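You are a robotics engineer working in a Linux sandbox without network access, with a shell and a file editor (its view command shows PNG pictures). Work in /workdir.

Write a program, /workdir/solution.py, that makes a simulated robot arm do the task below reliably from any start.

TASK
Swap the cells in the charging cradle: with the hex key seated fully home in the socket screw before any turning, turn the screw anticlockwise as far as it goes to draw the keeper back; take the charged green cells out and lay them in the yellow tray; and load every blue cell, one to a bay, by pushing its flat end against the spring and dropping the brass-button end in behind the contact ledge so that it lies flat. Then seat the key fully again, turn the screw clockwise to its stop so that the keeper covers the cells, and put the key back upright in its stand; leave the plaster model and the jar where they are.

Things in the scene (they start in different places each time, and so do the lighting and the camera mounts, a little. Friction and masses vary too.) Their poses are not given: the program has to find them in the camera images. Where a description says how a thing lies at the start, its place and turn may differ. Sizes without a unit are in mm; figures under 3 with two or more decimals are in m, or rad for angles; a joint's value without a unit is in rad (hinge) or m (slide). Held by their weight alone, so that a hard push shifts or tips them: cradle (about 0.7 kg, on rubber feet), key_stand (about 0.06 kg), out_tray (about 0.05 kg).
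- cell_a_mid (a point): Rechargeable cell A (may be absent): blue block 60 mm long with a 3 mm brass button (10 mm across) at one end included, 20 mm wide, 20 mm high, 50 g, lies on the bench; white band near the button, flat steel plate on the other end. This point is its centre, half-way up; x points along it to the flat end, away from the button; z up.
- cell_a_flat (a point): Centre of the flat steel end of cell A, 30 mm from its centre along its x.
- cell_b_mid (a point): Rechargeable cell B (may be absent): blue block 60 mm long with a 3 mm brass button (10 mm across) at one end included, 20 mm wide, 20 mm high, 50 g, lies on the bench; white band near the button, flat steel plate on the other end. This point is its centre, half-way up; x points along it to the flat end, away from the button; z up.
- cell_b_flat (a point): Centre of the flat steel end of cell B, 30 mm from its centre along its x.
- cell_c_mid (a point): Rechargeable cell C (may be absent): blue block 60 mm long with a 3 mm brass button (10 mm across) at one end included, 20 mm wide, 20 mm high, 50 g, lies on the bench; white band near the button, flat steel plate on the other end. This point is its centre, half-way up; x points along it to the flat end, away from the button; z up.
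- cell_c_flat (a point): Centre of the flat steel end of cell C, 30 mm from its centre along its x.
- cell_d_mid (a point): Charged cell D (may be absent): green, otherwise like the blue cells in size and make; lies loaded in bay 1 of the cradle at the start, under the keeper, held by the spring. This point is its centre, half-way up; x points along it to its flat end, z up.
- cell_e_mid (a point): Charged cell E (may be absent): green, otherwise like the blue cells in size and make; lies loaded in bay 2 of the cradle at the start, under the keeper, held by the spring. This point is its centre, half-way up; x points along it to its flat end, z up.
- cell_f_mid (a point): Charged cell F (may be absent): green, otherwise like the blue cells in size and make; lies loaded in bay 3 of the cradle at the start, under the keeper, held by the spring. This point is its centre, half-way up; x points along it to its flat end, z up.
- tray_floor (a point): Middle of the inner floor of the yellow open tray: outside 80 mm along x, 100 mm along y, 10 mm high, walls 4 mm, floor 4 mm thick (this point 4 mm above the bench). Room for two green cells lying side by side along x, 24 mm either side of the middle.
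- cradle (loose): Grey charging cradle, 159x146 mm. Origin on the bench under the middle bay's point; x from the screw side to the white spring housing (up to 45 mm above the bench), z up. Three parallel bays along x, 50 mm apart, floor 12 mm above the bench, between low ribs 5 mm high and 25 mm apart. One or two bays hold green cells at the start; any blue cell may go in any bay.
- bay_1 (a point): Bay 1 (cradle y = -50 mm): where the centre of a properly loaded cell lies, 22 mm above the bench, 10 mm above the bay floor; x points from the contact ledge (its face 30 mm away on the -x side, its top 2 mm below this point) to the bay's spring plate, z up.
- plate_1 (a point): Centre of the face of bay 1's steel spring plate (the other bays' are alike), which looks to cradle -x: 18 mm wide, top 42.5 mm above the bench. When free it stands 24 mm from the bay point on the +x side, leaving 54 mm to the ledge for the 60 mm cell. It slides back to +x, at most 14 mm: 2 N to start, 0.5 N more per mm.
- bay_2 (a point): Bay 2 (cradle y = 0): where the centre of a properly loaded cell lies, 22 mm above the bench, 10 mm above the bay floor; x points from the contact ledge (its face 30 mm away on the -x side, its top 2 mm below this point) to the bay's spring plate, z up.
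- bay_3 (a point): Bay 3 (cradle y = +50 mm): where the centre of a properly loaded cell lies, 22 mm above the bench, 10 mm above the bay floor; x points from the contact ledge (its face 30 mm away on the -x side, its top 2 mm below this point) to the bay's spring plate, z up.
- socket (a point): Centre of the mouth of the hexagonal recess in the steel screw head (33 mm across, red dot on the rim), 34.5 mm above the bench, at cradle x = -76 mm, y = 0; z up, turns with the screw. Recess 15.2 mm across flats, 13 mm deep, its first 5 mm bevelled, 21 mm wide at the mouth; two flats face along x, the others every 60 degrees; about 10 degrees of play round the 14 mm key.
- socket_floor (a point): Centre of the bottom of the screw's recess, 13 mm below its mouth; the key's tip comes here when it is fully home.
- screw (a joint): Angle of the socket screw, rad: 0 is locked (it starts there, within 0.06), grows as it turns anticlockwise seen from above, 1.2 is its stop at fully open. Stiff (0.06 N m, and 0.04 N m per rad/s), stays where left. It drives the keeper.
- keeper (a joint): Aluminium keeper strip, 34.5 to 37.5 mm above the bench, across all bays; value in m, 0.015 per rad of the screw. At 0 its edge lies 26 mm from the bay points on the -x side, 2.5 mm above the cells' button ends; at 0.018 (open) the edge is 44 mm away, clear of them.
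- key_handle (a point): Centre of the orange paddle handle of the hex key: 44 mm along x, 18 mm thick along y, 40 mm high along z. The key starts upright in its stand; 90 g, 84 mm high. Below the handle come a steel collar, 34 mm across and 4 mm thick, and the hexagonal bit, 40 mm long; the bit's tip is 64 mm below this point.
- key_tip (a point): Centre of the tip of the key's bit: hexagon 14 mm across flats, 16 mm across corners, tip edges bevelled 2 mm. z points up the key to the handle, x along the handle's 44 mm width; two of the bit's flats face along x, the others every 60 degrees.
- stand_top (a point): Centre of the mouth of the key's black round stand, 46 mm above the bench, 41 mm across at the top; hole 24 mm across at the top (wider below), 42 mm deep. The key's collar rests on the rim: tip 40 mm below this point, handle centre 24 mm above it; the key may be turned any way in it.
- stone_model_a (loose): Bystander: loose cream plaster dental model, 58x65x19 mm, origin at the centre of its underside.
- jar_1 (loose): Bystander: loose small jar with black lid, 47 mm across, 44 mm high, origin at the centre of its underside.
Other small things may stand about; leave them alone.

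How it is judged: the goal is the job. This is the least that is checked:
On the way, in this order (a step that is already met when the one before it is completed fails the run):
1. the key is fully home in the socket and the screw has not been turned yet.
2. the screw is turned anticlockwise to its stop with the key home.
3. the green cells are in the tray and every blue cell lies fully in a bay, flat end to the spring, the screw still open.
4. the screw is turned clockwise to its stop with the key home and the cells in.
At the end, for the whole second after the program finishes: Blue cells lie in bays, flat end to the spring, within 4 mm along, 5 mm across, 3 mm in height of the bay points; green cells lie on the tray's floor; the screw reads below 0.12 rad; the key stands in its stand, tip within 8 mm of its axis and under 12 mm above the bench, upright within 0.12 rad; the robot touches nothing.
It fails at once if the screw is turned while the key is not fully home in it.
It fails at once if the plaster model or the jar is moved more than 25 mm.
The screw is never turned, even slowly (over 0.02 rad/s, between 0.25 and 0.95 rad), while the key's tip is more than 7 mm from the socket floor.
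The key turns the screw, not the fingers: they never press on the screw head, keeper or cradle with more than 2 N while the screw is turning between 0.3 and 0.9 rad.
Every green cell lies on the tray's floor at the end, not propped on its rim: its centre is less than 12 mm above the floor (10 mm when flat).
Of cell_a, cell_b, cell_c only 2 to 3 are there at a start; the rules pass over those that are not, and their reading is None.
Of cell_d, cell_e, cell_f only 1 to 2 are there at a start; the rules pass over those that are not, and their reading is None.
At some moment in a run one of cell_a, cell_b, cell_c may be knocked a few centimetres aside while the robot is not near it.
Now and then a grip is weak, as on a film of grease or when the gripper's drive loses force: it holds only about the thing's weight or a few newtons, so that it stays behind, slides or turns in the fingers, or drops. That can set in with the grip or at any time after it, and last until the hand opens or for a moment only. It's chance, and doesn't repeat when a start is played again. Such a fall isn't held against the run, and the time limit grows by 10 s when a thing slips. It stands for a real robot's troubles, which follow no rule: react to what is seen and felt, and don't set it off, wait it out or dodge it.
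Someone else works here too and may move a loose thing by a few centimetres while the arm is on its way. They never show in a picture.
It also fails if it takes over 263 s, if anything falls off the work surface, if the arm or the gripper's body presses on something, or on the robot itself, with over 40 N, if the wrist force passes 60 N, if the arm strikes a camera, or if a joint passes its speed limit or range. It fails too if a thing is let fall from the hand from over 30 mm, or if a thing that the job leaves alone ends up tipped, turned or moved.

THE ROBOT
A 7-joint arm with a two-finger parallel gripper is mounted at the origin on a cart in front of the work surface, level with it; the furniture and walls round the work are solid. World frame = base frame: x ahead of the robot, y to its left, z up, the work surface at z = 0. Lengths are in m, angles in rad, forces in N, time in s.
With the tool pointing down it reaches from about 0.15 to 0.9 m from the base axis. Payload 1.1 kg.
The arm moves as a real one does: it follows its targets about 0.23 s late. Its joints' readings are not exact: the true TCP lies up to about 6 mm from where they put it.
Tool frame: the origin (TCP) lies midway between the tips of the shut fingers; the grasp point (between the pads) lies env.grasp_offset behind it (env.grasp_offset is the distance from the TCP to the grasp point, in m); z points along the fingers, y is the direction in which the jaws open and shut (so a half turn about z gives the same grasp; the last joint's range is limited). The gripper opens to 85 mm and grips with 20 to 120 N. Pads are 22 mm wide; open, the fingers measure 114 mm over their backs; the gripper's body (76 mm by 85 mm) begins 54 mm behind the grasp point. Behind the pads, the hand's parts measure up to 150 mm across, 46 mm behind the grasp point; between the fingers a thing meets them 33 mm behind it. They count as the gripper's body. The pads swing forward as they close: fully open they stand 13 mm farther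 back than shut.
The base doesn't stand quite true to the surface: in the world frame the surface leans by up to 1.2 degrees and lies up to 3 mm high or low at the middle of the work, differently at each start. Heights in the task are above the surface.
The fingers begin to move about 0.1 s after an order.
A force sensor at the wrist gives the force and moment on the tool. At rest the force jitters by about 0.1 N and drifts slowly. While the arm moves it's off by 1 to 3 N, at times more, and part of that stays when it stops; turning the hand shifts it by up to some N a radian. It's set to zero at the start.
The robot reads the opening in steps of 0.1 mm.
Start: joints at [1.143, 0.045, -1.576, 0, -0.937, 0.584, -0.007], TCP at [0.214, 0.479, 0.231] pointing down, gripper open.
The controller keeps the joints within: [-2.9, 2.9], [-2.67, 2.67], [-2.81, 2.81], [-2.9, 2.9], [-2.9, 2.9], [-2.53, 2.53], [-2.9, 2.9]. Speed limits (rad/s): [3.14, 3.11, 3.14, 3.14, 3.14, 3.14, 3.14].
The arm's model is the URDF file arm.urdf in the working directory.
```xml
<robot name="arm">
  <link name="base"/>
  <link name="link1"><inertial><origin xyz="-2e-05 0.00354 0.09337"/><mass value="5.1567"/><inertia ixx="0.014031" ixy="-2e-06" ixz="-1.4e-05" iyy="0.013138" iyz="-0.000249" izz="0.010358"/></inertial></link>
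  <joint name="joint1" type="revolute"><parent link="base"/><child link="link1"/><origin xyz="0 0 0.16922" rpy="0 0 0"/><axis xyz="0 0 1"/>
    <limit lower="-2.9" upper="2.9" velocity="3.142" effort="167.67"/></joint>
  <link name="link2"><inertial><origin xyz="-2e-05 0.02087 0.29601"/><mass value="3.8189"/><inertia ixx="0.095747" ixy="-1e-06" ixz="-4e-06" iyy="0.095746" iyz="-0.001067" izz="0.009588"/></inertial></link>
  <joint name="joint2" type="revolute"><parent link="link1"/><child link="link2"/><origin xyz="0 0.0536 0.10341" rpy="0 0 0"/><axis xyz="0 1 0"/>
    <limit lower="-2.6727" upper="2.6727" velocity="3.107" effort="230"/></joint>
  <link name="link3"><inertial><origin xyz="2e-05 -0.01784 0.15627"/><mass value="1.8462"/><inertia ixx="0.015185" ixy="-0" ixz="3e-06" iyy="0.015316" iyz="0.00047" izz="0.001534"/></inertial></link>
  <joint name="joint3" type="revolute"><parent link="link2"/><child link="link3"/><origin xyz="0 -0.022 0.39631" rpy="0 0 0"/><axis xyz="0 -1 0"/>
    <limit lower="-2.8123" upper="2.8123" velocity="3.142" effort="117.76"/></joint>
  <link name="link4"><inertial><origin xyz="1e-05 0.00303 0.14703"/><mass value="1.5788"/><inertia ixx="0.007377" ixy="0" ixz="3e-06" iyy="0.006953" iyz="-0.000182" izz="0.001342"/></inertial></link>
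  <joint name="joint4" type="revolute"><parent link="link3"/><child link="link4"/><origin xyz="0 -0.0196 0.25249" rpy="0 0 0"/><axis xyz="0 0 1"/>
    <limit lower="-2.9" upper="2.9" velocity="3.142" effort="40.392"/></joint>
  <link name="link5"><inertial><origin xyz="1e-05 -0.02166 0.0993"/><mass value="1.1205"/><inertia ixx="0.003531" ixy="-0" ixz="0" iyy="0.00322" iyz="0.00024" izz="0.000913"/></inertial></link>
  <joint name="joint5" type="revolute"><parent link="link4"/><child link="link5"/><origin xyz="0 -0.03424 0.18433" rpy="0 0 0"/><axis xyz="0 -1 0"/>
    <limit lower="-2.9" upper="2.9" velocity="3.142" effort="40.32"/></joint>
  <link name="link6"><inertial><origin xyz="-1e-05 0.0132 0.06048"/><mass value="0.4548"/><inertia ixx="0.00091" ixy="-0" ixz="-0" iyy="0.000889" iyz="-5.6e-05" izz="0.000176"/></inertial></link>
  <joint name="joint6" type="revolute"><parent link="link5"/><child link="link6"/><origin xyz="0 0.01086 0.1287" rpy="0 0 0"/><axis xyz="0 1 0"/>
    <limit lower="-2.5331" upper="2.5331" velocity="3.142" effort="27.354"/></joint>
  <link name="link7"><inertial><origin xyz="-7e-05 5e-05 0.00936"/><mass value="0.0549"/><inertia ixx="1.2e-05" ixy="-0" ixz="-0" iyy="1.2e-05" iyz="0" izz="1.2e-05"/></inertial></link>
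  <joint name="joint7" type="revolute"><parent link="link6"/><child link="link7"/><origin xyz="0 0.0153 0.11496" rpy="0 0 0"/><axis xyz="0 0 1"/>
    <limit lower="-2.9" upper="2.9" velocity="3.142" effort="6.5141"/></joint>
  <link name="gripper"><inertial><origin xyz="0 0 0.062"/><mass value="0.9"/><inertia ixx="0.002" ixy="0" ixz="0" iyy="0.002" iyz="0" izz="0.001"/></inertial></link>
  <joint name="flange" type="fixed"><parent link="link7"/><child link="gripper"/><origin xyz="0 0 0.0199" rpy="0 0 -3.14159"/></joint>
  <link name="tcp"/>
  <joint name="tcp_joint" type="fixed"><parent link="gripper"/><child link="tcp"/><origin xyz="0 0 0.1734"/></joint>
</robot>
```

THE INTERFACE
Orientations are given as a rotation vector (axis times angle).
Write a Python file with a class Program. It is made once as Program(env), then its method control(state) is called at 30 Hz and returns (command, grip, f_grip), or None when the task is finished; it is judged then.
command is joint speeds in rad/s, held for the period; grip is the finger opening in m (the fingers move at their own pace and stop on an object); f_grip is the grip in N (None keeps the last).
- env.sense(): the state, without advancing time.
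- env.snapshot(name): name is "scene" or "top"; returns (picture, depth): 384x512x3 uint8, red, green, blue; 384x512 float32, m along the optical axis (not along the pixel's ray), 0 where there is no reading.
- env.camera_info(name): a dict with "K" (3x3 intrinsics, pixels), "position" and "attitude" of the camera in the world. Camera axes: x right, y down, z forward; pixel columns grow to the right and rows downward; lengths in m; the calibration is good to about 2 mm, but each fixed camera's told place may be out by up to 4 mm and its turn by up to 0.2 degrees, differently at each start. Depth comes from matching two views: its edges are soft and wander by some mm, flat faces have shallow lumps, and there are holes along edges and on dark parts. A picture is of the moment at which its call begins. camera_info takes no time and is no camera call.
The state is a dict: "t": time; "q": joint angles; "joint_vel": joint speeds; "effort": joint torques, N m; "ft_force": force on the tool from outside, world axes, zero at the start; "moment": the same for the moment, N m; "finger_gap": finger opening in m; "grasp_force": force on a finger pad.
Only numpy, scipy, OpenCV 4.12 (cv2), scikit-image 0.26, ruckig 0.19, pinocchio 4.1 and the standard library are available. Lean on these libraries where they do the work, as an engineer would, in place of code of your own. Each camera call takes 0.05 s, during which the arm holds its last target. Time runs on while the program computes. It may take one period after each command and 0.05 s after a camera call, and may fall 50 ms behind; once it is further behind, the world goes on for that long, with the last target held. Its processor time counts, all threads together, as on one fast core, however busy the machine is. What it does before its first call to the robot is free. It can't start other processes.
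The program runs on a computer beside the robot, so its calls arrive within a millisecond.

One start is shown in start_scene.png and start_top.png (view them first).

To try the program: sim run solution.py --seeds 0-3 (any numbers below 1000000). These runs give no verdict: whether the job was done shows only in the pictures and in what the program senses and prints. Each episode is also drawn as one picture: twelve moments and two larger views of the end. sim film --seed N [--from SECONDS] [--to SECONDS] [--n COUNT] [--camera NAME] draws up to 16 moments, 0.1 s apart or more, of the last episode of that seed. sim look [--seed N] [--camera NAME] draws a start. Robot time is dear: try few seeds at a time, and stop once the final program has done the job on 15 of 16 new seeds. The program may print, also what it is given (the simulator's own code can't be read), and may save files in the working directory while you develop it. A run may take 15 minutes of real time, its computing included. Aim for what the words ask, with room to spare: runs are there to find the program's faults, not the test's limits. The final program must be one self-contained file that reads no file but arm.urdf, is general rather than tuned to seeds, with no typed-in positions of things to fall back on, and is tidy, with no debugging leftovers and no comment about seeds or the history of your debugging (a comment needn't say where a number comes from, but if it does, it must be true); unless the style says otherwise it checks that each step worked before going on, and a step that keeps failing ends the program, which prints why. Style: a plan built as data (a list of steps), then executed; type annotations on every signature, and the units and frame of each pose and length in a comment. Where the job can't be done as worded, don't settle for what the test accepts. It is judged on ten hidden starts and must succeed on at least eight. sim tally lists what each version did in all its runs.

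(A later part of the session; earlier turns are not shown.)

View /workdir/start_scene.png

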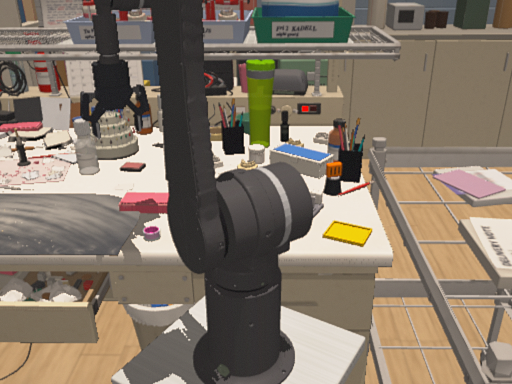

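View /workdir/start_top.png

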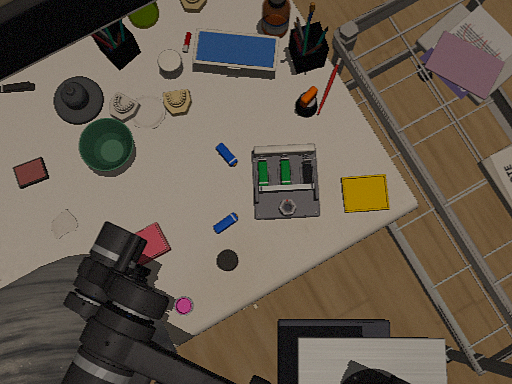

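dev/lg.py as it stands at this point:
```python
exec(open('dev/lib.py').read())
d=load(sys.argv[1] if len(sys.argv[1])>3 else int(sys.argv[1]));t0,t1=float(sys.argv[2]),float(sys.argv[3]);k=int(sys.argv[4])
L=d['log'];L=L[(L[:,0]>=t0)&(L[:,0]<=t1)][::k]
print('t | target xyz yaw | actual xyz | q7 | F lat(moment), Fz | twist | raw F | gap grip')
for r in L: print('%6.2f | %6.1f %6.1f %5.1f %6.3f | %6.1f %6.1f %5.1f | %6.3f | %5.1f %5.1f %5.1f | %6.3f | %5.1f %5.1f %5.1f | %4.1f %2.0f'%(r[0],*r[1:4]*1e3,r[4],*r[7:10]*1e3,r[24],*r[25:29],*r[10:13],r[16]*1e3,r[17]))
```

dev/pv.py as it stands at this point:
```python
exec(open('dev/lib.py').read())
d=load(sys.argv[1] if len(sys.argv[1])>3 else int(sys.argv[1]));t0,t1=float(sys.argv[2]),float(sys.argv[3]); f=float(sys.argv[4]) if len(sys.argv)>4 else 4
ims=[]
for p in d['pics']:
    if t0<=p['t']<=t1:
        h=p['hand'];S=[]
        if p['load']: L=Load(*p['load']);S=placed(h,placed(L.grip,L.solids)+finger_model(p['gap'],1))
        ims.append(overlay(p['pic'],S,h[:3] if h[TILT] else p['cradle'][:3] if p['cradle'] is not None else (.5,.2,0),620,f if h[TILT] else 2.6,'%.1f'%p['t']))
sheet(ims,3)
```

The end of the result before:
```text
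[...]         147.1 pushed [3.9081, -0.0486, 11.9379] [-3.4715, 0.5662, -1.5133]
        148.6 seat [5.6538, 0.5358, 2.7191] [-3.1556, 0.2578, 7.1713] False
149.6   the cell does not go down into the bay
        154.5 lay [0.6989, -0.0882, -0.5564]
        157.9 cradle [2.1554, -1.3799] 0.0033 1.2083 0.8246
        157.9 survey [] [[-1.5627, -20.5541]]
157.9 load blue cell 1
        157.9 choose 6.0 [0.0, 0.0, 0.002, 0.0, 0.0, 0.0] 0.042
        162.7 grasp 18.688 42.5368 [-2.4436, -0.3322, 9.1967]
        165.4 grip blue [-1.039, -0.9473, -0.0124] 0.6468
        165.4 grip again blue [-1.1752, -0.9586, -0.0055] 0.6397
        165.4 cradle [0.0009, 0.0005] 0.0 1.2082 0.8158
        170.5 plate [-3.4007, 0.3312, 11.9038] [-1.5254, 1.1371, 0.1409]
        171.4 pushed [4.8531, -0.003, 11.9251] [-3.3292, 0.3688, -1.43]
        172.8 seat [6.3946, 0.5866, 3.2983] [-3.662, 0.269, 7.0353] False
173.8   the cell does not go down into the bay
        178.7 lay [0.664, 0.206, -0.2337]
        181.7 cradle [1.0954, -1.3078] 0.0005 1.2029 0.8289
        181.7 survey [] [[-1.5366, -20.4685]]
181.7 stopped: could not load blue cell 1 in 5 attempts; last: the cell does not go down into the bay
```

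```bash
cd /workdir; python dev/lg.py -1 82.3 87.5 2 | cut -c1-130; python dev/lg.py -1 123 126.5 3 | cut -c1-130; python dev/lg.py -1 53 54.6 2 | cut -c1-130; sim film --seed 0 --from 83 --to 87 --n 6 --camera top;  python dev/pv.py -1 70 120 9
```

View /workdir/pics/a.png

```text
t | target xyz yaw | actual xyz | q7 | F lat(moment), Fz | twist | raw F | gap grip
 82.32 |  478.7  145.6  37.0 -0.190 |  479.4  145.7  43.1 |  0.463 |   0.1  -0.1  -0.0 | -0.009 |   1.2  -1.1  -0.3 | 18.7 41
 82.38 |  478.7  145.6  35.5 -0.190 |  479.4  145.7  41.6 |  0.463 |   0.1  -0.1  -0.1 |  0.002 |   0.9  -1.2  -0.4 | 18.7 41
 82.45 |  478.7  145.6  34.0 -0.190 |  479.4  145.7  40.2 |  0.463 |   0.1  -0.1  -0.1 |  0.016 |   0.8  -1.6  -0.4 | 18.7 41
 82.52 |  478.7  145.6  32.5 -0.190 |  479.4  145.7  38.7 |  0.463 |   0.1  -0.1  -0.1 |  0.003 |   0.8  -2.1  -0.4 | 18.7 41
 82.58 |  478.7  145.6  32.5 -0.190 |  479.4  145.7  37.2 |  0.463 |   0.1  -0.2   0.2 |  0.002 |   1.3  -2.0  -0.1 | 18.7 41
 82.65 |  478.7  145.6  32.5 -0.190 |  479.4  145.7  35.8 |  0.463 |   0.1  -0.1  -0.2 |  0.003 |   0.8  -1.7  -0.5 | 18.7 41
 82.72 |  478.7  145.6  32.5 -0.190 |  479.3  145.6  34.6 |  0.463 |   0.0  -0.0  -0.4 |  0.005 |   0.9  -1.6  -0.6 | 18.7 41
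 82.78 |  478.7  145.6  32.5 -0.190 |  479.3  145.6  33.9 |  0.463 |   0.0  -0.2  -0.6 |  0.005 |   0.9  -1.8  -0.9 | 18.7 41
 82.85 |  478.7  145.6  32.5 -0.190 |  479.3  145.6  33.6 |  0.463 |   0.1  -0.1  -0.2 | -0.005 |   1.2  -1.5  -0.5 | 18.7 41
 82.92 |  479.3  145.5  32.5 -0.190 |  479.4  145.6  33.4 |  0.463 |   0.0  -0.1  -0.1 | -0.014 |   1.2  -1.3  -0.4 | 18.7 41
 82.98 |  479.9  145.4  32.5 -0.190 |  479.5  145.7  33.4 |  0.463 |   0.1  -0.1  -0.2 |  0.002 |   1.4  -1.4  -0.5 | 18.7 41
 83.05 |  480.5  145.3  32.5 -0.190 |  479.5  145.7  33.2 |  0.463 |   0.0  -0.1   0.0 |  0.002 |   1.3  -1.3  -0.3 | 18.7 41
 83.12 |  481.1  145.1  32.5 -0.190 |  479.4  145.6  32.9 |  0.463 |   0.1  -0.1   0.2 | -0.007 |   1.4  -1.2  -0.1 | 18.7 41
 83.18 |  481.7  145.0  32.5 -0.190 |  479.3  145.6  32.4 |  0.463 |   0.1  -0.0  -0.0 |  0.002 |   1.5  -1.6  -0.3 | 18.7 41
 83.25 |  482.3  144.9  32.5 -0.190 |  479.1  145.5  31.9 |  0.462 |   0.1  -0.0  -0.2 |  0.006 |   1.8  -1.4  -0.5 | 18.7 41
 83.32 |  482.9  144.8  32.5 -0.190 |  478.9  145.5  31.3 |  0.461 |   0.1  -0.2  -0.4 |  0.006 |   1.5  -1.6  -0.7 | 18.7 41
 83.38 |  483.5  144.7  32.5 -0.190 |  479.4  145.6  31.2 |  0.461 |  -0.0  -0.0  -0.6 |  0.007 |   1.3  -1.4  -0.9 | 18.7 41
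 83.45 |  484.1  144.6  32.5 -0.190 |  480.7  145.7  31.6 |  0.460 |   0.1  -0.0   0.3 |  0.015 |   0.7  -0.9   0.0 | 18.7 41
 83.52 |  484.6  144.5  32.5 -0.190 |  482.2  145.7  32.2 |  0.460 |   0.1  -0.1   0.4 |  0.012 |   0.9  -1.5   0.2 | 18.7 41
 83.58 |  485.2  144.3  32.5 -0.190 |  483.5  145.5  32.5 |  0.459 |   0.0  -0.1  -0.7 |  0.001 |   1.1  -1.2  -1.0 | 18.7 41
 83.65 |  485.8  144.2  32.5 -0.190 |  484.3  145.2  32.8 |  0.458 |   0.1   0.0  -0.3 |  0.001 |   1.1  -1.3  -0.6 | 18.7 41
 83.72 |  486.1  144.2  32.5 -0.190 |  484.8  144.9  32.9 |  0.458 |  -1.4   1.0  -0.2 |  0.031 |  -0.2  -0.1  -0.4 | 18.7 41
 83.78 |  486.3  144.1  32.5 -0.190 |  484.8  144.6  32.8 |  0.457 |  -2.0   0.9   0.1 |  0.024 |  -0.9  -0.0  -0.1 | 18.7 41
 83.85 |  487.0  144.0  32.5 -0.190 |  485.2  144.4  32.7 |  0.457 |  -2.1   1.2  -0.1 |  0.008 |  -1.0   0.2  -0.4 | 18.7 41
 83.92 |  488.2  143.8  32.5 -0.190 |  485.6  144.3  32.7 |  0.456 |  -2.3   1.4   0.0 |  0.022 |  -1.1   0.3  -0.3 | 18.7 41
 83.98 |  489.7  143.5  32.5 -0.190 |  485.9  144.2  32.8 |  0.456 |  -2.7   1.7  -0.3 |  0.044 |  -1.5   0.4  -0.5 | 18.7 41
 84.05 |  491.1  143.2  32.5 -0.190 |  486.6  144.0  32.8 |  0.455 |  -2.9   1.8  -0.6 |  0.028 |  -1.8   1.0  -0.9 | 18.7 41
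 84.12 |  492.1  143.0  32.5 -0.190 |  487.5  143.8  32.8 |  0.455 |  -3.4   2.1  -1.2 |  0.039 |  -2.6   0.8  -1.5 | 18.7 41
 84.18 |  492.5  142.9  32.5 -0.190 |  488.6  143.6  32.8 |  0.454 |  -3.6   1.7  -0.6 |  0.022 |  -2.1  -0.1  -0.9 | 18.7 41
 84.25 |  492.6  142.9  32.5 -0.190 |  490.0  143.3  32.8 |  0.453 |  -3.5   1.1  -1.0 |  0.051 |  -2.0   0.6  -1.3 | 18.7 41
 84.32 |  492.6  142.9  32.5 -0.190 |  491.1  143.1  32.8 |  0.452 |  -3.4   1.0  -1.8 |  0.035 |  -1.6  -0.0  -2.1 | 18.7 41
 84.38 |  492.6  142.9  32.5 -0.190 |  492.0  143.0  32.8 |  0.451 |  -3.1   0.8  -1.6 |  0.038 |  -1.8  -0.2  -1.9 | 18.7 41
 84.45 |  492.6  142.9  32.5 -0.190 |  492.5  142.9  32.9 |  0.451 |  -3.1   0.7  -1.4 |  0.028 |  -1.7  -0.4  -1.7 | 18.7 41
 84.52 |  492.6  142.9  32.5 -0.190 |  492.7  142.9  33.0 |  0.451 |  -3.3   0.7  -1.1 |  0.036 |  -2.0  -0.5  -1.4 | 18.7 41
 84.58 |  492.6  142.9  31.9 -0.190 |  492.8  142.9  33.0 |  0.451 |  -3.5   0.5  -1.4 |  0.043 |  -2.2  -0.4  -1.7 | 18.7 41
 84.65 |  492.6  142.9  31.3 -0.190 |  492.8  142.9  33.0 |  0.451 |  -3.5   0.3  -1.4 |  0.031 |  -2.3  -0.6  -1.7 | 18.7 41
 84.72 |  492.6  142.9  30.7 -0.190 |  492.9  142.9  32.9 |  0.450 |  -3.4  -0.0  -0.3 |  0.020 |  -2.5  -0.9  -0.6 | 18.7 41
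 84.78 |  492.6  142.9  30.1 -0.190 |  493.1  142.9  32.8 |  0.450 |  -3.3  -0.6   1.2 |  0.003 |  -2.7  -1.7   0.9 | 18.7 42
 84.85 |  492.6  142.9  29.5 -0.190 |  493.3  142.9  32.6 |  0.450 |  -3.4   0.3   1.6 |  0.043 |  -2.7  -0.5   1.3 | 18.7 42
 84.92 |  492.6  142.9  28.9 -0.190 |  493.3  143.0  32.2 |  0.450 |  -3.4   0.6   1.4 |  0.035 |  -2.2  -0.8   1.1 | 18.7 42
 84.98 |  492.6  142.9  28.3 -0.190 |  493.3  142.9  31.8 |  0.450 |  -3.3   0.6   1.1 |  0.024 |  -2.1  -1.0   0.8 | 18.7 42
 85.05 |  492.6  142.9  27.8 -0.190 |  493.3  142.9  31.3 |  0.450 |  -3.3   0.6   1.1 |  0.050 |  -2.1  -1.0   0.8 | 18.7 42
 85.12 |  492.6  142.9  27.2 -0.190 |  493.6  143.0  30.8 |  0.450 |  -3.5   0.2   1.4 |  0.024 |  -2.5  -1.0   1.1 | 18.7 42
 85.18 |  492.6  142.9  26.6 -0.190 |  493.8  143.0  30.4 |  0.450 |  -4.3   0.3   2.8 |  0.037 |  -3.2  -0.8   2.5 | 18.7 42
 85.25 |  492.6  142.9  26.0 -0.190 |  494.2  143.1  29.9 |  0.450 |  -3.9   0.0   0.8 |  0.031 |  -2.6  -1.2   0.5 | 18.7 42
 85.32 |  492.6  142.9  25.4 -0.190 |  494.5  143.2  29.5 |  0.450 |  -4.0   0.2   1.2 |  0.038 |  -3.2  -0.9   0.9 | 18.7 42
 85.38 |  492.6  142.9  24.8 -0.190 |  494.8  143.3  29.0 |  0.450 |  -4.1   0.2   1.8 |  0.023 |  -3.1  -1.1   1.5 | 18.7 42
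 85.45 |  492.6  142.9  24.2 -0.190 |  494.9  143.3  28.4 |  0.450 |  -4.0   0.8   1.3 |  0.032 |  -2.3  -0.6   1.1 | 18.7 42
 85.52 |  492.6  142.9  23.6 -0.190 |  494.7  143.2  27.5 |  0.450 |  -4.0   1.0   1.0 |  0.048 |  -2.9  -0.7   0.7 | 18.7 42
 85.58 |  492.6  142.9  23.0 -0.190 |  494.3  143.1  26.6 |  0.450 |  -3.8   0.8   1.5 |  0.046 |  -2.6  -0.4   1.2 | 18.7 42
 85.65 |  492.6  142.9  22.4 -0.190 |  494.0  143.1  25.7 |  0.450 |  -3.6   0.8   1.3 |  0.025 |  -2.5  -0.8   1.0 | 18.7 42
 85.72 |  492.6  142.9  21.8 -0.190 |  494.1  143.1  25.2 |  0.450 |  -4.2   0.4   5.5 |  0.056 |  -2.5  -1.0   5.2 | 18.7 42
 85.78 |  492.6  142.9  28.4 -0.190 |  494.1  143.1  24.9 |  0.450 |  -5.2   0.3   8.0 |  0.039 |  -3.0  -1.1   7.7 | 18.7 42
 85.85 |  492.6  142.9  28.4 -0.190 |  494.2  143.1  24.7 |  0.450 |  -5.7   0.1   9.5 |  0.059 |  -3.1  -1.5   9.2 | 18.7 43
 85.92 |  492.6  142.9  24.9 -0.190 |  494.2  143.2  24.7 |  0.450 |  -5.7   0.2   8.6 |  0.054 |  -3.1  -1.3   8.4 | 18.7 43
 85.98 |  492.6  142.9  25.3 -0.190 |  494.2  143.2  24.7 |  0.450 |  -5.8   0.2   9.0 |  0.064 |  -3.2  -1.4   8.8 | 18.7 43
 86.05 |  492.6  142.9  26.6 -0.190 |  494.2  143.2  24.7 |  0.450 |  -5.8   0.2   8.8 |  0.049 |  -3.4  -1.3   8.5 | 18.7 43
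 86.12 |  492.6  142.9  28.6 -0.190 |  494.2  143.1  24.7 |  0.450 |  -5.8   0.2   8.7 |  0.066 |  -3.4  -1.3   8.4 | 18.7 43
 86.18 |  492.6  142.9  30.6 -0.190 |  494.2  143.1  24.7 |  0.450 |  -5.0   0.5   8.2 |  0.048 |  -2.5  -1.2   7.9 | 18.7 42
 86.25 |  492.6  142.9  32.0 -0.190 |  494.1  143.1  24.8 |  0.450 |  -3.5   0.8   2.9 |  0.060 |  -1.2  -0.7   2.6 | 18.7 42
 86.32 |  492.6  142.9  32.5 -0.190 |  494.0  143.1  25.4 |  0.450 |  -1.9   0.7  -2.5 |  0.048 |   0.0  -0.8  -2.8 | 18.7 41
 86.38 |  492.6  142.9  32.5 -0.190 |  493.9  143.1  26.7 |  0.450 |  -0.6  -0.1  -2.7 |  0.047 |   0.8  -1.1  -3.0 | 18.7 41
 86.45 |  492.4  143.0  32.5 -0.190 |  493.9  143.1  28.3 |  0.450 |  -0.4  -0.0  -2.3 |  0.048 |   0.2  -1.3  -2.5 | 18.7 41
 86.52 |  491.3  143.2  32.5 -0.190 |  493.7  143.1  29.6 |  0.450 |   0.8  -0.1  -2.9 |  0.049 |   1.9  -0.9  -3.2 | 18.7 41
 86.58 |  488.6  143.7  32.5 -0.190 |  493.4  143.0  30.6 |  0.450 |  -3.3   1.8  -0.0 |  0.046 |  -1.5   0.5  -0.3 | 18.7 41
 86.65 |  485.0  144.4  32.5 -0.190 |  491.6  142.6  31.4 |  0.450 |  -2.9   0.4  -1.5 |  0.026 |  -1.9  -1.0  -1.8 | 18.7 41
 86.72 |  481.7  145.0  32.5 -0.190 |  491.7  142.7  32.7 |  0.451 |  -2.8   0.1  -1.6 |  0.027 |  -0.8  -1.3  -1.9 | 18.7 41
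 86.78 |  479.5  145.5  32.5 -0.190 |  491.0  143.0  33.9 |  0.453 |  -2.3   0.0  -1.5 |  0.022 |  -1.3  -0.9  -1.7 | 18.7 41
 86.85 |  478.8  145.6  32.5 -0.190 |  489.1  143.7  34.5 |  0.455 |   0.1  -0.2  -0.2 | -0.016 |   0.4  -0.8  -0.5 | 18.7 41
 86.92 |  478.7  145.6  32.5 -0.190 |  486.7  144.4  34.6 |  0.458 |   0.0  -0.1   0.1 | -0.000 |   0.8  -1.3  -0.2 | 18.7 41
 86.98 |  478.7  145.6  33.1 -0.190 |  484.0  144.9  34.3 |  0.459 |  -0.1  -0.1   0.3 |  0.010 |   0.7  -1.5   0.0 | 18.7 41
 87.05 |  478.7  145.6  36.9 -0.190 |  482.8  145.4  34.2 |  0.460 |   3.6  -2.7   0.0 |  0.056 |   4.2  -3.6  -0.3 | 18.7 41
 87.12 |  478.7  145.6  45.8 -0.190 |  482.4  145.7  34.4 |  0.461 |   3.1  -1.2  -1.3 |  0.012 |   4.0  -2.3  -1.6 | 18.7 41
 87.18 |  478.7  145.6  57.0 -0.190 |  481.9  145.9  35.3 |  0.462 |   3.2  -0.8  -2.2 | -0.000 |   3.7  -1.9  -2.5 | 18.7 41
 87.25 |  478.7  145.6  67.3 -0.190 |  481.1  145.9  37.9 |  0.463 |   4.1  -0.2  -1.5 | -0.005 |   4.9  -0.8  -1.8 | 18.7 41
 87.32 |  478.7  145.6  73.4 -0.190 |  478.1  145.3  42.6 |  0.463 |   2.9  -0.3  -2.8 | -0.010 |   3.3  -0.4  -3.1 | 18.7 41
 87.38 |  478.7  145.6  75.0 -0.190 |  475.5  144.7  49.9 |  0.463 |  -0.4  -0.3  -1.6 |  0.019 |  -0.7  -1.3  -1.9 | 18.7 41
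 87.45 |  478.8  145.6  75.0 -0.190 |  476.6  145.2  58.6 |  0.463 |  -0.0  -0.1  -0.5 | -0.014 |  -1.2  -1.2  -0.8 | 18.7 41
t | target xyz yaw | actual xyz | q7 | F lat(moment), Fz | twist | raw F | gap grip
123.01 |  482.9  143.5  32.5 -0.188 |  480.1  144.1  32.1 |  0.458 |   0.0   0.0   0.6 |  0.004 |   1.3  -1.0   0.1 | 18.7 41
123.11 |  483.8  143.3  32.5 -0.188 |  479.9  144.0  31.3 |  0.457 |  -0.1   0.1   0.0 |  0.027 |   0.7  -1.4  -0.5 | 18.7 41
123.21 |  484.7  143.2  32.5 -0.188 |  481.0  144.2  31.3 |  0.456 |  -0.1   0.2  -0.0 |  0.007 |   0.4  -0.7  -0.5 | 18.7 41
123.31 |  485.6  143.0  32.5 -0.188 |  483.2  144.2  32.1 |  0.455 |  -0.0   0.1  -0.1 |  0.014 |   1.3  -0.9  -0.6 | 18.7 41
123.41 |  486.5  142.8  32.5 -0.188 |  485.0  143.9  32.6 |  0.454 |  -0.0   0.0  -0.2 |  0.012 |   0.8  -0.5  -0.7 | 18.7 41
123.51 |  487.4  142.7  32.5 -0.188 |  485.9  143.5  32.8 |  0.453 |  -0.0   0.1  -0.4 |  0.014 |   1.0  -0.7  -0.9 | 18.7 41
123.61 |  487.7  142.6  32.5 -0.188 |  486.4  143.1  32.9 |  0.452 |  -1.7   1.2   0.1 |  0.023 |  -0.4  -0.4  -0.4 | 18.7 41
123.71 |  488.5  142.4  32.5 -0.188 |  486.8  142.8  32.8 |  0.452 |  -2.2   1.5   0.8 |  0.027 |  -0.6   0.3   0.3 | 18.7 41
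123.81 |  490.5  142.1  32.5 -0.188 |  487.3  142.7  32.8 |  0.451 |  -2.4   1.8   0.0 |  0.025 |  -1.4   0.7  -0.5 | 18.7 41
123.91 |  492.6  141.7  32.5 -0.188 |  488.2  142.5  32.8 |  0.450 |  -3.0   2.1  -0.6 |  0.021 |  -1.3   0.9  -1.1 | 18.7 41
124.01 |  493.9  141.4  32.5 -0.188 |  489.7  142.2  32.8 |  0.449 |  -3.7   2.7  -0.1 |  0.037 |  -2.3   1.8  -0.6 | 18.7 41
124.11 |  494.2  141.4  32.5 -0.188 |  491.4  141.8  32.8 |  0.447 |  -3.7   1.4  -1.2 |  0.051 |  -2.6   0.6  -1.7 | 18.7 41
124.21 |  494.2  141.4  32.5 -0.188 |  493.1  141.5  32.8 |  0.446 |  -3.8   1.4  -0.6 |  0.055 |  -2.6   0.3  -1.1 | 18.7 41
124.31 |  494.2  141.4  32.5 -0.188 |  493.9  141.3  32.8 |  0.446 |  -3.6   1.1  -1.3 |  0.048 |  -1.9   0.2  -1.8 | 18.7 41
124.41 |  494.2  141.4  32.2 -0.188 |  494.4  141.3  32.9 |  0.445 |  -3.2   0.7  -1.4 |  0.035 |  -1.9  -0.5  -1.9 | 18.7 41
124.51 |  494.2  141.4  31.3 -0.188 |  494.6  141.3  32.9 |  0.445 |  -3.5   0.3  -1.2 |  0.045 |  -1.9  -0.8  -1.7 | 18.7 41
124.61 |  494.2  141.4  30.4 -0.188 |  494.7  141.3  32.8 |  0.445 |  -3.4  -0.4   0.6 |  0.016 |  -2.0  -1.6   0.1 | 18.7 41
124.71 |  494.2  141.4  29.5 -0.188 |  495.0  141.4  32.5 |  0.445 |  -3.2   0.4   1.4 |  0.034 |  -2.1  -0.8   0.9 | 18.7 41
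124.81 |  494.2  141.4  28.6 -0.188 |  495.0  141.4  31.9 |  0.445 |  -3.1   0.7   1.0 |  0.029 |  -1.8  -0.5   0.5 | 18.7 41
124.91 |  494.2  141.4  27.7 -0.188 |  495.0  141.4  31.3 |  0.445 |  -3.1   0.7   0.7 |  0.034 |  -2.2  -0.4   0.2 | 18.7 41
125.01 |  494.2  141.4  26.8 -0.188 |  495.2  141.4  30.5 |  0.445 |  -3.3   0.2   1.2 |  0.020 |  -2.0  -0.9   0.7 | 18.7 41
125.11 |  494.2  141.4  25.9 -0.188 |  495.5  141.5  29.9 |  0.445 |  -5.0  -0.0   5.6 |  0.054 |  -2.6  -1.4   5.1 | 18.7 42
125.21 |  494.2  141.4  33.7 -0.188 |  495.7  141.5  29.6 |  0.445 |  -6.2  -0.1   8.2 |  0.084 |  -3.6  -1.2   7.7 | 18.7 42
125.31 |  494.2  141.4  29.9 -0.188 |  495.7  141.5  29.6 |  0.445 |  -6.2  -0.2   7.3 |  0.070 |  -3.7  -1.5   6.8 | 18.7 42
125.41 |  494.2  141.4  31.1 -0.188 |  495.7  141.5  29.6 |  0.445 |  -6.2  -0.1   7.5 |  0.067 |  -3.6  -1.2   7.0 | 18.7 42
125.51 |  494.2  141.4  32.3 -0.188 |  495.7  141.5  29.6 |  0.445 |  -5.6   0.1   6.8 |  0.073 |  -3.2  -1.1   6.3 | 18.7 42
125.61 |  494.2  141.4  32.5 -0.188 |  495.6  141.5  29.6 |  0.445 |  -4.9   0.4   5.6 |  0.064 |  -2.1  -0.5   5.1 | 18.7 42
125.71 |  493.6  141.5  32.5 -0.188 |  495.5  141.5  30.0 |  0.445 |  -3.6   0.6   0.5 |  0.040 |  -1.4  -0.5   0.0 | 18.7 41
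125.81 |  490.1  142.1  32.5 -0.188 |  495.5  141.5  31.0 |  0.445 |  -3.3   0.6  -1.0 |  0.027 |  -1.7  -0.3  -1.5 | 18.7 41
125.91 |  484.6  143.2  32.5 -0.188 |  495.7  141.6  32.5 |  0.445 |  -3.2   0.8  -1.8 |  0.047 |  -2.0  -0.1  -2.3 | 18.7 41
126.01 |  480.6  144.0  32.5 -0.188 |  493.6  141.5  33.4 |  0.448 |   0.3  -0.1   0.2 |  0.009 |   1.3  -1.9  -0.3 | 18.7 41
126.11 |  479.7  144.1  32.5 -0.188 |  489.8  142.3  34.1 |  0.451 |   0.0   0.0   1.0 |  0.007 |   1.0  -1.9   0.5 | 18.7 41
126.21 |  479.7  144.1  33.0 -0.188 |  485.9  143.2  34.1 |  0.454 |   4.1  -1.8   0.0 |  0.043 |   4.3  -3.4  -0.5 | 18.7 41
126.31 |  479.7  144.1  40.8 -0.188 |  484.6  144.1  34.3 |  0.456 |   3.6  -0.6  -0.9 |  0.017 |   5.1  -2.1  -1.4 | 18.7 41
126.41 |  479.7  144.1  57.0 -0.188 |  482.9  144.3  35.1 |  0.457 |   3.2  -0.4  -2.5 |  0.003 |   3.2  -1.1  -3.0 | 18.7 41
t | target xyz yaw | actual xyz | q7 | F lat(moment), Fz | twist | raw F | gap grip
 53.00 |  496.0  194.2  20.0 -0.190 |  496.7  194.5  20.9 |  0.543 |   0.1   0.0   0.4 | -0.003 |   1.2  -1.2   0.1 | 42.0  0
 53.07 |  496.0  194.2  20.0 -0.190 |  496.7  194.5  20.8 |  0.543 |   0.1  -0.0   0.2 |  0.009 |   1.4  -1.1  -0.1 | 38.4  0
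 53.13 |  496.0  194.2  20.0 -0.190 |  496.7  194.5  20.8 |  0.543 |   0.1   0.1   0.2 | -0.014 |   1.4  -1.4  -0.1 | 28.8  0
 53.20 |  496.0  194.2  20.0 -0.190 |  496.7  194.3  20.8 |  0.543 |  -2.6  -5.9  18.1 | -0.100 |  -0.9  -6.9  17.8 | 19.0 34
 53.27 |  496.0  194.2  20.0 -0.190 |  496.8  194.5  20.9 |  0.543 |  -1.5  -2.8  11.6 | -0.098 |  -0.1  -4.0  11.3 | 18.8 41
 53.33 |  496.1  194.2  20.3 -0.190 |  496.8  194.5  20.9 |  0.543 |  -1.6  -2.8  11.5 | -0.090 |  -0.0  -3.9  11.3 | 18.8 41
 53.40 |  496.1  194.1  21.3 -0.190 |  496.7  194.5  20.8 |  0.543 |  -0.2  -1.7   1.5 | -0.090 |   1.2  -2.8   1.2 | 18.8 40
 53.47 |  496.3  194.1  23.2 -0.190 |  496.7  194.5  20.7 |  0.543 |   0.1  -1.0   0.4 | -0.061 |   1.3  -2.0   0.1 | 19.9  6
 53.53 |  496.5  194.1  25.6 -0.190 |  496.7  194.5  20.7 |  0.543 |   0.1  -0.8   0.0 | -0.045 |   1.3  -2.0  -0.2 | 19.9  4
 53.60 |  496.7  194.0  28.2 -0.190 |  496.7  194.5  20.7 |  0.543 |   0.2  -0.8   0.1 | -0.042 |   1.4  -1.8  -0.1 | 20.0  3
 53.67 |  496.9  194.0  30.3 -0.190 |  496.7  194.5  20.7 |  0.543 |   0.2  -0.7   0.2 | -0.051 |   1.4  -1.7  -0.1 | 20.0  3
 53.73 |  497.0  194.0  31.5 -0.190 |  496.3  194.4  21.4 |  0.542 |   0.7   2.6  -0.0 | -0.052 |   1.6   1.2  -0.3 | 20.0  3
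 53.80 |  497.0  194.0  32.0 -0.190 |  495.7  194.5  23.2 |  0.542 |   0.6   3.4  -0.5 | -0.026 |   1.2   2.0  -0.7 | 20.0  3
 53.87 |  497.0  194.0  32.0 -0.190 |  495.7  194.5  25.9 |  0.542 |   0.4   1.6  -0.2 | -0.027 |   1.1  -0.4  -0.5 | 20.0  3
 53.93 |  496.9  194.0  32.0 -0.190 |  495.8  194.6  28.2 |  0.542 |   0.0  -0.2   0.1 | -0.033 |   1.2  -1.7  -0.2 | 20.0  2
 54.00 |  495.7  194.2  32.0 -0.190 |  495.9  194.6  29.8 |  0.542 |  -0.1  -1.4  -0.3 | -0.016 |   0.8  -2.4  -0.6 | 19.9  3
 54.07 |  493.5  194.7  32.0 -0.190 |  496.1  194.7  30.8 |  0.542 |  -0.1  -1.8   0.5 | -0.011 |   0.8  -3.1   0.2 | 19.9  3
 54.13 |  491.1  195.1  32.0 -0.190 |  496.1  194.7  31.4 |  0.542 |  -0.4  -2.0   0.0 | -0.009 |   0.9  -3.6  -0.2 | 19.7  3
 54.20 |  489.6  195.5  32.0 -0.190 |  496.2  194.8  32.5 |  0.542 |  -0.6  -2.9  -0.1 |  0.013 |   0.5  -4.0  -0.3 | 19.6  3
 54.27 |  489.3  195.5  32.0 -0.190 |  496.7  195.3  34.1 |  0.544 |   0.2  -0.0   1.2 | -0.005 |   1.8  -1.4   0.9 | 10.4  0
 54.33 |  489.3  195.5  32.9 -0.190 |  495.8  195.7  34.8 |  0.546 |   0.1   0.1   0.0 |  0.003 |   1.3  -1.0  -0.2 |  0.7  0
 54.40 |  489.3  195.5  35.7 -0.190 |  493.8  195.9  34.6 |  0.547 |   0.1   0.1   0.6 | -0.001 |   1.6  -0.6   0.4 |  0.0  0
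 54.47 |  489.3  195.5  39.1 -0.190 |  491.8  195.8  34.2 |  0.548 |   0.0   0.0  -0.4 | -0.000 |   0.9  -0.8  -0.7 |  0.0  0
 54.53 |  489.3  195.5  41.4 -0.190 |  490.8  195.8  34.7 |  0.549 |  -0.0   0.1  -0.1 |  0.010 |   1.0  -0.7  -0.4 |  0.0  0
 54.60 |  489.3  195.5  42.0 -0.190 |  490.7  196.1  36.1 |  0.549 |   0.1  -0.0   0.1 | -0.009 |   1.2  -1.7  -0.2 |  0.0  0
picture: /workdir/pics/part_0_0.png
```

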